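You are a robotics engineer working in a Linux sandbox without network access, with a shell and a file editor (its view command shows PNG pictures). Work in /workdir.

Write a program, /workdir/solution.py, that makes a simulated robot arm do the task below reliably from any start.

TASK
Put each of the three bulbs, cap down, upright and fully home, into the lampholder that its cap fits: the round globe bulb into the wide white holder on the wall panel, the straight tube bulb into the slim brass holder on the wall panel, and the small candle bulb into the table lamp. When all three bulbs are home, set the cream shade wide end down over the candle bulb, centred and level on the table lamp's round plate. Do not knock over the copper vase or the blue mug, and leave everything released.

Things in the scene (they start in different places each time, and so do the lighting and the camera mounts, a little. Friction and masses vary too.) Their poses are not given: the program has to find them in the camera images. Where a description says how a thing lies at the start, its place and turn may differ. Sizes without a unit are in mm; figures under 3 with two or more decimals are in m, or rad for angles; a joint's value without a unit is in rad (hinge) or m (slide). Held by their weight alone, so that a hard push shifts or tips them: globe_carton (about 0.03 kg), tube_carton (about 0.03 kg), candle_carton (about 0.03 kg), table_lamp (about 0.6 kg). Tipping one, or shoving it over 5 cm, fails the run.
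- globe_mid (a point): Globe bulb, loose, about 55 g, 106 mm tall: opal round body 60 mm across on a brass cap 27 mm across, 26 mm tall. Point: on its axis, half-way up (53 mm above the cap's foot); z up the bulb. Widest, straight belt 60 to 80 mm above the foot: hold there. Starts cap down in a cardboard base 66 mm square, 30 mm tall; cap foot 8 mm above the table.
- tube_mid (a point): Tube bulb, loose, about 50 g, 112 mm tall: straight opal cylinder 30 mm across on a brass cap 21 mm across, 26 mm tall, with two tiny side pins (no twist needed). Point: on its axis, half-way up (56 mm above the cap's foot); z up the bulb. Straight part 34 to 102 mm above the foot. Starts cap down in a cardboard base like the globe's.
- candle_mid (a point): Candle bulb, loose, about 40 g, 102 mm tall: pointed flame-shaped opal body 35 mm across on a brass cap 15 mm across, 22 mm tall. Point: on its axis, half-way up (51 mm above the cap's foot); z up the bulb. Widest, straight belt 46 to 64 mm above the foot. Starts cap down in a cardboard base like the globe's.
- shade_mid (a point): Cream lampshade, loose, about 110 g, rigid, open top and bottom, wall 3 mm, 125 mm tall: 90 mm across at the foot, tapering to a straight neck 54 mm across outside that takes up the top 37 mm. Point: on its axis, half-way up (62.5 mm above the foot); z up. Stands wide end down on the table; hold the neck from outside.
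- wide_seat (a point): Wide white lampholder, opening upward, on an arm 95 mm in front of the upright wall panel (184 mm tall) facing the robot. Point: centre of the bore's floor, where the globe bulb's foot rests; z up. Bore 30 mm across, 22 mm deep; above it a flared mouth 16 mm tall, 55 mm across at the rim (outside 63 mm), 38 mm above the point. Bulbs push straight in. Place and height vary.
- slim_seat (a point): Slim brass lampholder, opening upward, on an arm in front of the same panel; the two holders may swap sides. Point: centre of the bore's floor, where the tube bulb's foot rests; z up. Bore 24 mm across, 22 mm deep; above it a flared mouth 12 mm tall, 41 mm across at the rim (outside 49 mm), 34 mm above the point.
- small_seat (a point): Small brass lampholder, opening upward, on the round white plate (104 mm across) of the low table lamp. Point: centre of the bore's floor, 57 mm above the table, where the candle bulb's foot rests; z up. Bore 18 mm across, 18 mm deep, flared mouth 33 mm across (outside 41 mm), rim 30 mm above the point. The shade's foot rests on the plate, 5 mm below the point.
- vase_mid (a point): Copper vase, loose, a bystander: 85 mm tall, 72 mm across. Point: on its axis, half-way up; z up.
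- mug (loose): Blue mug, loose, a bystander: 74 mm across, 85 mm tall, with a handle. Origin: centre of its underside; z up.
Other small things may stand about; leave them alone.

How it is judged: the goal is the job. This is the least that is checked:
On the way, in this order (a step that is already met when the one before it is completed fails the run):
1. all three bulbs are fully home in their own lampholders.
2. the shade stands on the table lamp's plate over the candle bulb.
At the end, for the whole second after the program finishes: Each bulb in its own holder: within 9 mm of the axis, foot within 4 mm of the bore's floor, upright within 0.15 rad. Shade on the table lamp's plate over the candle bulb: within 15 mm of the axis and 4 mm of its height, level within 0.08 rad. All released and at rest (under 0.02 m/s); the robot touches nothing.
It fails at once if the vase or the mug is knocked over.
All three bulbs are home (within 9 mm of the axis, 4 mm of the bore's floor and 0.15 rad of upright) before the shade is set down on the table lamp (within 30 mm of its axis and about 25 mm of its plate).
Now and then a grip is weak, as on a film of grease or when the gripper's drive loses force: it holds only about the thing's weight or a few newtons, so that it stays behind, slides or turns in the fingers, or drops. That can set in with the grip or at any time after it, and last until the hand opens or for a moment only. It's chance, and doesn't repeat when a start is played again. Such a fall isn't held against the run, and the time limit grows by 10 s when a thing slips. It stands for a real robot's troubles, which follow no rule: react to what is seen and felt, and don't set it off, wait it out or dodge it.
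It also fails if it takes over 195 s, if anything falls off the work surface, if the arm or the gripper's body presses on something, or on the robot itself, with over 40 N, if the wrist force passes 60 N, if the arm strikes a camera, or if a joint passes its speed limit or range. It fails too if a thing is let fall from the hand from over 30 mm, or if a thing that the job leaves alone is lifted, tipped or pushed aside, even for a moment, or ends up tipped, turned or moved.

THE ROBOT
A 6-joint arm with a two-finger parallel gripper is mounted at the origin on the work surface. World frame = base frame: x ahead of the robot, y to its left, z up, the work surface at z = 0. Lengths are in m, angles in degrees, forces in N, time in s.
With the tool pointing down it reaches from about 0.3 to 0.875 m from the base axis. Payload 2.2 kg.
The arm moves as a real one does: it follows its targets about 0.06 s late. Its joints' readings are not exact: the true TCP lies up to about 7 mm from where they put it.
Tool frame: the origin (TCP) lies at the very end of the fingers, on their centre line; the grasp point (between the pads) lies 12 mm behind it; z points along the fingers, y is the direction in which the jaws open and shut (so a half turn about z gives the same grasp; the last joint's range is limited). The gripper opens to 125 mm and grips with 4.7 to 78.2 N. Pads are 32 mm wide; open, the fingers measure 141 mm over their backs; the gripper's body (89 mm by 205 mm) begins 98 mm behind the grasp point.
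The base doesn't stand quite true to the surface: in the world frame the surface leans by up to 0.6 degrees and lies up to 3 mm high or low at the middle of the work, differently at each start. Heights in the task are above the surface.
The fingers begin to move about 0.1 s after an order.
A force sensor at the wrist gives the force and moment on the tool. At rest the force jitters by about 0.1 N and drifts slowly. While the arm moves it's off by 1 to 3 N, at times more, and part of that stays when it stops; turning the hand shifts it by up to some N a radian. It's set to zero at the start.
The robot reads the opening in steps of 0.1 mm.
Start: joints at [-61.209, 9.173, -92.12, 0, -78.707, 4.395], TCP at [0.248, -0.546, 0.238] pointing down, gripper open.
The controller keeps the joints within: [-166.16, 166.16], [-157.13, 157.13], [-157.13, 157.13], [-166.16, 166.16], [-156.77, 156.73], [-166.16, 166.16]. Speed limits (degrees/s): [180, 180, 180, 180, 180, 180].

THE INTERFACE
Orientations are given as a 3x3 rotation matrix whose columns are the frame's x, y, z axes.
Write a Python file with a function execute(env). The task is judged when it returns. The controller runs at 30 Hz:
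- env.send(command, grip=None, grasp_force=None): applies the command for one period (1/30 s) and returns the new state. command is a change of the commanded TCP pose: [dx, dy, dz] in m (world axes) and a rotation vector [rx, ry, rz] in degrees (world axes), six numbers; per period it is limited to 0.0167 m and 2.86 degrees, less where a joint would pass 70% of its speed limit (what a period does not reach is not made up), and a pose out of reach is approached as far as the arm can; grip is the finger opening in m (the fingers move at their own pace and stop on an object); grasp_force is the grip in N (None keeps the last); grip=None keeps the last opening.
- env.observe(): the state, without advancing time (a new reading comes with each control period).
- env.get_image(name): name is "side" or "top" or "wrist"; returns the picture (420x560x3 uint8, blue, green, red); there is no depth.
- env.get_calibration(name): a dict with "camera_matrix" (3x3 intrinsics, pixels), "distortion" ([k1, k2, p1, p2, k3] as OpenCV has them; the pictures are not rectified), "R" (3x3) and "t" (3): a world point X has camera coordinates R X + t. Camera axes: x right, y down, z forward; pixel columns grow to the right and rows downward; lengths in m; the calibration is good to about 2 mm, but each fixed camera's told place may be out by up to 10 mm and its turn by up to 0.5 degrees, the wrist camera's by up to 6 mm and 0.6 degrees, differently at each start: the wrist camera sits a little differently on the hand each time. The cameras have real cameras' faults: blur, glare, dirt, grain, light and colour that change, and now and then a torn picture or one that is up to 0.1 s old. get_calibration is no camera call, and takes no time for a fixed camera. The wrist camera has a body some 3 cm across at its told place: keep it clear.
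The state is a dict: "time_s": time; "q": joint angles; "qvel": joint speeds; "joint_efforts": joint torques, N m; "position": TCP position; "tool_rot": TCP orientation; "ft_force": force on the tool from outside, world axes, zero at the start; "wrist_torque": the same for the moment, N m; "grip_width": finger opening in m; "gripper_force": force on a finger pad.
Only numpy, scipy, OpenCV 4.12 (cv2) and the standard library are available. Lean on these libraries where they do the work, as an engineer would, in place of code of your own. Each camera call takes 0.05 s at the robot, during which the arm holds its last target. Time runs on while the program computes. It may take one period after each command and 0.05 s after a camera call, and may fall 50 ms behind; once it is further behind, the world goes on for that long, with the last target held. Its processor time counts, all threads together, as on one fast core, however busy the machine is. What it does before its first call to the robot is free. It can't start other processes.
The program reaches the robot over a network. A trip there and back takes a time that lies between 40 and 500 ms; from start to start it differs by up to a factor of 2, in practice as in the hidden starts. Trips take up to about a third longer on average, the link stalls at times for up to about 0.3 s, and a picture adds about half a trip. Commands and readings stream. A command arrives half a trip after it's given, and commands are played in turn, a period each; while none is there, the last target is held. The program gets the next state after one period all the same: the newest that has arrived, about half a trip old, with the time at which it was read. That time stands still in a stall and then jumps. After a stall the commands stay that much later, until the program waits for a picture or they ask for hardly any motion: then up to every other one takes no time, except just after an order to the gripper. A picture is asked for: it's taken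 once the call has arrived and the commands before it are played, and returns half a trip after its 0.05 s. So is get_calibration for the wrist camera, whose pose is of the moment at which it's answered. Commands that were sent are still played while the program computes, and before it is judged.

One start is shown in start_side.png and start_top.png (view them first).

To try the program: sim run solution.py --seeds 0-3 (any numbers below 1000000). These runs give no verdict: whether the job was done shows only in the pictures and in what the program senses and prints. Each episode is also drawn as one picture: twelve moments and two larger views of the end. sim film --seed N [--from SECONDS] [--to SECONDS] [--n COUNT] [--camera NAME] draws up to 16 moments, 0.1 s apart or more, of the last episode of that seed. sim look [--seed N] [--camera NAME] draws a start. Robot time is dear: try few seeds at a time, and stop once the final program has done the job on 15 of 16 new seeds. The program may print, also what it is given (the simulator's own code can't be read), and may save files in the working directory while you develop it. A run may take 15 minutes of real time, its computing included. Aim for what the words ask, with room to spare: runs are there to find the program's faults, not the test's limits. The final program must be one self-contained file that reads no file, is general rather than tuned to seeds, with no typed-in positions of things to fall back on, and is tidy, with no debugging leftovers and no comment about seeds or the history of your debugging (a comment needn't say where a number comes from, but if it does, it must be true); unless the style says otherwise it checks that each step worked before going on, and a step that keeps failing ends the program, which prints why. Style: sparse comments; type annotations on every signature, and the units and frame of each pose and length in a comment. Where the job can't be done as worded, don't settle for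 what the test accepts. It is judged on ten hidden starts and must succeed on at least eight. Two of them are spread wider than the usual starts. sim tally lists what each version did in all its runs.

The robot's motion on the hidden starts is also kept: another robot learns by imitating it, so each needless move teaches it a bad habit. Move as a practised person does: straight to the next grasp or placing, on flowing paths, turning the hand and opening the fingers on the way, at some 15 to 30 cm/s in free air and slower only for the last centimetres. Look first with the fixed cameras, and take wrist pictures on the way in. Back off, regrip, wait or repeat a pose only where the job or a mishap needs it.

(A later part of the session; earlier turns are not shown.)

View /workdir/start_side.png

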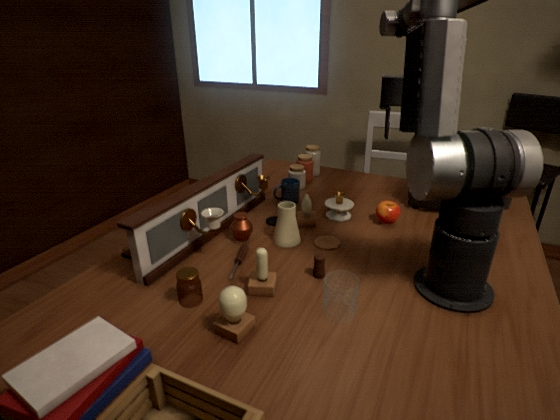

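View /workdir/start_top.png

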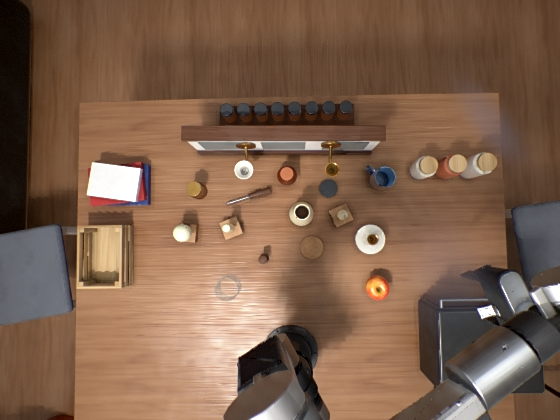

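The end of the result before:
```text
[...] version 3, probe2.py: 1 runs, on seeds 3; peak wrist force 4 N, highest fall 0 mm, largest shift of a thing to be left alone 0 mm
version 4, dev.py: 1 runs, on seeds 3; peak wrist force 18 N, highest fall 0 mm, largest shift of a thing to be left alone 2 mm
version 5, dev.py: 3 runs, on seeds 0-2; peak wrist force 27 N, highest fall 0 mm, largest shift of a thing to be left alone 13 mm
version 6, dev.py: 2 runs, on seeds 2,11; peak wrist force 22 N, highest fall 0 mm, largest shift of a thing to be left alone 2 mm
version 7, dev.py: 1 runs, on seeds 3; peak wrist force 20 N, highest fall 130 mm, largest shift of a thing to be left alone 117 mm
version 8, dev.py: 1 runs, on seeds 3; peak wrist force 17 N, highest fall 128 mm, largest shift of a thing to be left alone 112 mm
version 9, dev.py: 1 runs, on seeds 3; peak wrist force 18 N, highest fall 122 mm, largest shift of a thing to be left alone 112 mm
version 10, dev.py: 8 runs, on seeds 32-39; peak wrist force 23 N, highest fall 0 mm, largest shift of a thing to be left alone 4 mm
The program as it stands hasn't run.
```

```bash
cd /workdir && sed -n 785,856p solution.py
```

```bash
cd /workdir && sed -n 1095,1293p solution.py; cat common.py show.py ticks.py
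```

```text
        shift = shifts[np.argmax(match(view, contour(view, origin, UPRIGHT), shifts))]
        fit = fit_edges([view], contour, origin, UPRIGHT, MOUNT_SPREAD, view.scale(-0.025 * UP) * shift @ view.rot[:2])
        if fit.score > 0.3:
            error = np.append(fit.foot, Rotation.from_matrix(fit.rot).as_rotvec())
            self.info += fit.rows.T @ fit.rows
            self.pull += fit.rows.T @ (fit.misses + fit.rows[:, :6] @ error)


class Touch:
    """Feels the hand being pushed up by over force (N) in two readings running, and notes the TCP's height
    (m, world) at the first of them."""

    def __init__(self, state: dict, force: float) -> None:
        self.level = state["ft_force"][2] + force
        self.first: dict | None = None
        self.height: float | None = None

    def __call__(self, state: dict) -> bool:
        if state["ft_force"][2] < self.level:
            self.first = None
        elif self.first is None:
            self.first = state
        elif state["time_s"] > self.first["time_s"]:
            self.height = float(self.first["position"][2])
            return True
        return False


# ---------------------------------------------------------------- the job

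GRIP_FORCE = 10.0  # N
GAP = 0.028  # m by which the fingers open wider than a load
CLUTTER = 0.095  # m above the table that small bystanders may reach
MARGIN = 0.03  # m kept above things in passing
TRIES = 5


@dataclass
class Grasp:
    """A load in the hand: its foot (m, tool frame), and the hand's tilt (rad) that holds it upright."""
    name: str
    foot: Array
    tilt: float
    exact: bool
    width: float | None = None  # m, as first felt
    last: dict | None = None
    slipped: bool = False

    def tcp(self, foot: Array, heading: float) -> Array:
        """The TCP that holds the load upright at foot (m, world) with the hand at that heading (rad)."""
        return foot - hand(np.array([heading, self.tilt])) @ self.foot

    def empty(self, state: dict) -> bool:
        return state["grip_width"] < 0.55 * LOADS[self.name].width

    def mistaken(self) -> bool:
        return self.width is not None and abs(self.width - LOADS[self.name].width) > 0.0028

    def changed(self, state: dict) -> bool:
        """Follows the fingers' readings; True if the load is gone, is not the one meant or has just begun to slide."""
        width, last = state["grip_width"], self.last
        if last is None or state["time_s"] > last["time_s"]:
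            self.last = state
            if self.width is None and last and state["gripper_force"] > 1.0 and abs(width - last["grip_width"]) < 3e-4:
                self.width = width
        if self.width is not None and not self.slipped and width < self.width - 0.002:
            self.slipped = True
            return True
        return self.empty(state) or self.mistaken()


class Job:
```

```text

    def sight(self, name: str) -> tuple[str, Fit] | None:
        """Goes over an untouched load and measures it: its name, which may prove to be its twin's, and its pose."""
        load, foot = LOADS[name], self.scene.foot(name)
        heading = self.plan_grasp(name, Fit(1.0, foot, UPRIGHT))[1][0]
        self.travel(foot + (load.height + 0.035) * UP, np.array([heading, 0.0]), load.width + GAP)
        view = self.look(name)
        fit = self.scene.fit(name, view, SHAPES[name])
        if TWIN.get(name) in self.untouched():
            other = self.scene.fit(name, view, SHAPES[TWIN[name]])
            if other.score > max(fit.score + 0.1, SEEN):
                self.swap_twins()
                name, fit = TWIN[name], other
        if fit.score > SEEN:
            self.scene.add_fit(name, view, fit)
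        if name not in self.scene.confirmed:
            self.survey_again(name)
            return None
        return name, Fit(fit.score, self.scene.seen_from(name, view)[0], UPRIGHT)

    def take(self, name: str, fit: Fit) -> None:
        """From above a load at that pose, goes down and closes the fingers on it."""
        arm, load = self.arm, LOADS[name]
        tcp, attitude, upright = self.plan_grasp(name, fit)
        rot, standing = hand(attitude), lean_of(fit.rot) < 0.12
        above = tcp - rot[:, 2] * (load.height - load.grasp + 0.025 if standing else 0.09)
        if standing and abs(attitude[0] - arm.attitude[0]) < 0.05:
            arm.follow([above, tcp], [APPROACH + 0.04, APPROACH], attitude, during=(0.0, 0.4))
        else:
            for other in set(LOADS) & set(self.untouched()) - {name}:
                if spacing(self.scene.foot(other), tcp) < 0.11:
                    self.scene.add_thing(other, self.scene.foot(other))
            arm.follow([above], [APPROACH], attitude, load.width + 0.6 * GAP)
            touch = Touch(arm.state, 4.0)
            if not arm.follow([tcp - 0.04 * rot[:, 2], tcp], [0.1, 2 * CREEP], stop=touch):
                arm.follow([arm.state["position"] - 0.002 * rot[:, 2]], [ENTER])
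                if touch.height > tcp[2] + 0.006:
                    arm.follow([above], [APPROACH])
                    self.astray[name] = fit.foot
                    return
        arm.grip(0.45 * load.width, 0.27)
        arm.hold(0.17)
        self.astray.pop(name, None)
        foot = rot.T @ (fit.foot - arm.position) * [1, 0, 1]
        self.held = Grasp(name, foot, upright, standing)

    # ---- putting home

    def plan_heading(self, held: Grasp) -> float:
        """The hand's heading (rad) for putting a load home."""
        if abs(held.tilt) < 0.3:
            return 0.0
        arm, seat = self.arm, self.seat(held.name)
        start, plans = np.append(arm.position[:2], 0.24), []
        for heading in np.radians(np.arange(-200, 201, 10)):
            attitude, tcp = np.array([heading, held.tilt]), held.tcp(seat, heading)
            above = tcp + (LOADS[held.name].mouth + 0.06) * UP
            way = zip(np.linspace(start, above, 14), np.linspace(arm.attitude, attitude, 14))
            margin = min(joint_margin(tcp, attitude), *itertools.starmap(joint_margin, way))
            if margin > 0:
                room = self.clearance(held.name, tcp, attitude, LOADS[held.name].width + GAP)
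                worth = 40 * min(room, 0.02) + min(margin, 0.4) - 0.1 * abs(heading - arm.attitude[0])
                plans += [(worth, heading)] * (room > -0.005)
        if not plans:
            raise Failure(f"the {held.name} cannot be brought upright over its holder")
        return float(max(plans)[1])

    def let_go(self, home: bool) -> None:
        """Opens the fingers, easing off any push; a load that is not known to be home is to be looked for."""
        arm, held = self.arm, self.held
        foot = arm.state["position"] + arm.rot @ held.foot
        arm.opening, self.held = LOADS[held.name].width + GAP, None
        arm.step(arm.position, arm.rot)
        arm.follow([arm.position + UP * np.clip(arm.state["position"][2] - arm.position[2], 0.001, 0.006)], [ENTER])
        arm.hold(0.1)
        (self.home if home else self.astray)[held.name] = foot

    def lose(self) -> None:
        print(f"The {self.held.name} slipped out of the fingers.")
        self.astray[self.held.name], self.held = self.arm.state["position"], None

    def carry(self) -> View | None:
        """Carries the load to just short of its holder and looks at both. None if it is no longer in the hand."""
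        arm, held, source = self.arm, self.held, self.arm.position
        while True:
            load, seat, heading = LOADS[held.name], self.scene.foot(LOADS[held.name].holder), self.plan_heading(held)
            ahead = turned(heading * UP)[:, 0] * (0.0 if held.name == "shade" else 0.8)
            short = 0.07 * unit(unit((seat - source) * [1, 1, 0]) + ahead) * (abs(held.tilt) < 0.3)
            goal = held.tcp(seat + (load.mouth + MARGIN + 0.025 * held.slipped) * UP - short, heading)
            if self.travel(goal, np.array([heading, held.tilt])):
                view = self.look(load.holder)
                if not held.changed(arm.state):
                    return view
            if held.slipped:
                arm.hold(0.2)
            if held.empty(arm.state):
                self.lose()
                return None
            if held.mistaken():
                twin = TWIN.get(held.name)
                if held.exact and twin in self.untouched() and abs(held.width - LOADS[twin].width) < 0.002:
                    self.swap_twins()
                    held.name, held.exact = twin, False
                else:
                    arm.follow([np.append(source[:2], arm.position[2]), source], [APPROACH, ENTER])
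                    self.let_go(False)
                    return None

    def lower(self, seat: Array) -> bool:
        """Lowers the load until it is felt to rest on seat (m, world), and lets go.
        False if it struck something on the way in and is still held."""
        arm, held = self.arm, self.held
        load, heading = LOADS[held.name], arm.attitude[0]
        home = held.tcp(seat, heading)
        mouth = home + (load.mouth - load.seat) * UP
        over = np.append(home[:2], max(mouth[2] + 0.02, min(arm.position[2], mouth[2] + 0.04)))
        touch = Touch(arm.state, 3.5)

        def stop(state: dict) -> bool:
            return held.empty(state) or (state["position"][2] < mouth[2] + 0.012 and touch(state))

        end = home - 0.016 * UP
        arm.follow([over, home + 0.036 * UP, home + 0.006 * UP, end], [APPROACH + 0.04, 0.12, ENTER, CREEP],
                   np.array([heading, held.tilt]), during=(0.0, 0.3), stop=stop, radius=0.025)
        sure = touch.height is not None and touch.height < home[2] + 0.009
        if not sure:
            arm.hold(0.5)
            if held.empty(arm.state):
                self.lose()
                return True
            deepest = 0.022 if held.name == "shade" else load.mouth - 0.007
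            if touch.height is not None and arm.state["ft_force"][2] < touch.level - 1.5:
                arm.follow([end], [1.5 * CREEP], stop=touch)
            elif touch.height is not None and touch.height > home[2] + deepest:
                held.exact = False
                arm.follow([over], [APPROACH])
                return False
        held.changed(arm.state)
        self.let_go(sure and held.exact and not held.slipped and arm.state["gripper_force"] > 0.7 * GRIP_FORCE)
        return True

    def put_home(self) -> None:
        for _ in range(TRIES):
            view = self.carry()
            if view is None:
                return
            name = self.held.name
            holder = LOADS[name].holder
            if name != "shade":
                self.scene.measure(holder, view, SEEN)
            if holder not in self.scene.confirmed:
                self.survey_again(holder)
            elif self.lower(self.scene.seen_from(holder, view)[0] + LOADS[name].seat * UP):
                return
        raise Failure(f"the {self.held.name} will not go into its place")

    # ---- the whole

    def next_load(self) -> str | None:
        def length(order: tuple[str, ...]) -> float:
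            stops = [self.arm.position, *(p for n in order for p in (self.scene.foot(n), self.seat(n))),
                     self.scene.foot("shade")]
            return sum(map(spacing, stops, stops[1:]))

        bulbs = [name for name in BULBS if name not in self.home]
        if self.astray or bulbs:
            return next(iter(self.astray), None) or min(itertools.permutations(bulbs), key=length)[0]
        return None if "shade" in self.home else "shade"

    def run(self) -> None:
        tries = dict.fromkeys(LOADS, 0)
        while name := self.next_load():
            tries[name] += 1
            if tries[name] > TRIES:
                raise Failure(f"the {name} is not home after {TRIES} tries")
            if name in self.astray:
                fit = self.track_down(name)
                if self.is_home(name, fit):
                    del self.astray[name]
                    self.home[name] = self.seat(name)
                    continue
            elif sighted := self.sight(name):
                name, fit = sighted
            else:
                continue
            self.take(name, fit)
            if self.held:
                self.put_home()
        clear = self.home["shade"][2] + LOADS["shade"].height + MARGIN
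        if self.arm.position[2] < clear:
            self.arm.follow([np.append(self.arm.position[:2], clear)], [APPROACH + 0.04])


def execute(env: Any) -> None:
    try:
        Job(env).run()
        print("Done: three bulbs home, shade on the lamp.")
    except Failure as failure:
        print(f"Stopped: {failure}.")
import numpy as np, cv2, pickle, re, os
np.set_printoptions(precision=4,suppress=True,linewidth=160)
def load(s): return pickle.load(open(f'/workdir/data/s{s}.pkl','rb'))
def ray(cal,uv):
    n=cv2.undistortPoints(np.array([[uv]],float),cal['camera_matrix'],cal['distortion'])[0,0]
    return -cal['R'].T@cal['t'], cal['R'].T@np.array([*n,1])
def back(cal,uv,z):
    c,d=ray(cal,uv); return c+d*(z-c[2])/d[2]
def tri(c1,uv1,c2,uv2):
    a,u=ray(c1,uv1); b,v=ray(c2,uv2)
    s=np.linalg.lstsq(np.c_[u,-v],b-a,rcond=None)[0]
    return (a+u*s[0]+b+v*s[1])/2, np.linalg.norm(a+u*s[0]-b-v*s[1])
from common import *
import sys
s=sys.argv[1]; L=pickle.load(open(f'runs/s{s}.pkl','rb'))
for t,k,p,tag,x,pts in L['notes']:
    if not tag.startswith('heldpose') and not (tag.startswith('also') and (x is None or len(sys.argv)>2)): print('%.1f'%t,tag,x)
ims=[]
for i,(n,im,st,k) in enumerate(L['pics']):
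    if n!='wrist' and i<2: continue
    c=L['cal'][n][0]; z=cv2.undistort(im,c['camera_matrix'],c['distortion'])
    for t,k,p,tag,x,pts in L['notes']:
        if p==i and pts is not None:
            for q in pts: cv2.circle(z,tuple(q.round().astype(int)),0,(255,0,0) if 'held' not in tag else (0,160,0),2)
    cv2.putText(z,'%d %.1f'%(i,st['time_s']),(5,15),0,.5,(0,255,0)); ims.append(z[:330] if n=='wrist' else z[60:390])
ims+=[ims[0]*0]*(-len(ims)%3)
cv2.imwrite('m0.png',np.vstack([np.hstack(ims[i:i+3]) for i in range(0,len(ims),3)]))
from common import *
import sys
L=pickle.load(open(f'runs/s{sys.argv[1]}.pkl','rb')); a,b=map(float,sys.argv[2:4]); st=int(sys.argv[4]) if len(sys.argv)>4 else 2
for P,g,s in [x for x in L['ticks'] if a<=x[2]['time_s']<=b][::st]:
    print('%.2f'%s['time_s'],'cmdz %.1f'%(P[2]*1000+238.3),(s['position']*1000).round(1),s['ft_force'].round(1),s['wrist_torque'].round(2),'g %.1f w %.1f F %.1f'%(g*1000,s['grip_width']*1000,s['gripper_force']))
```

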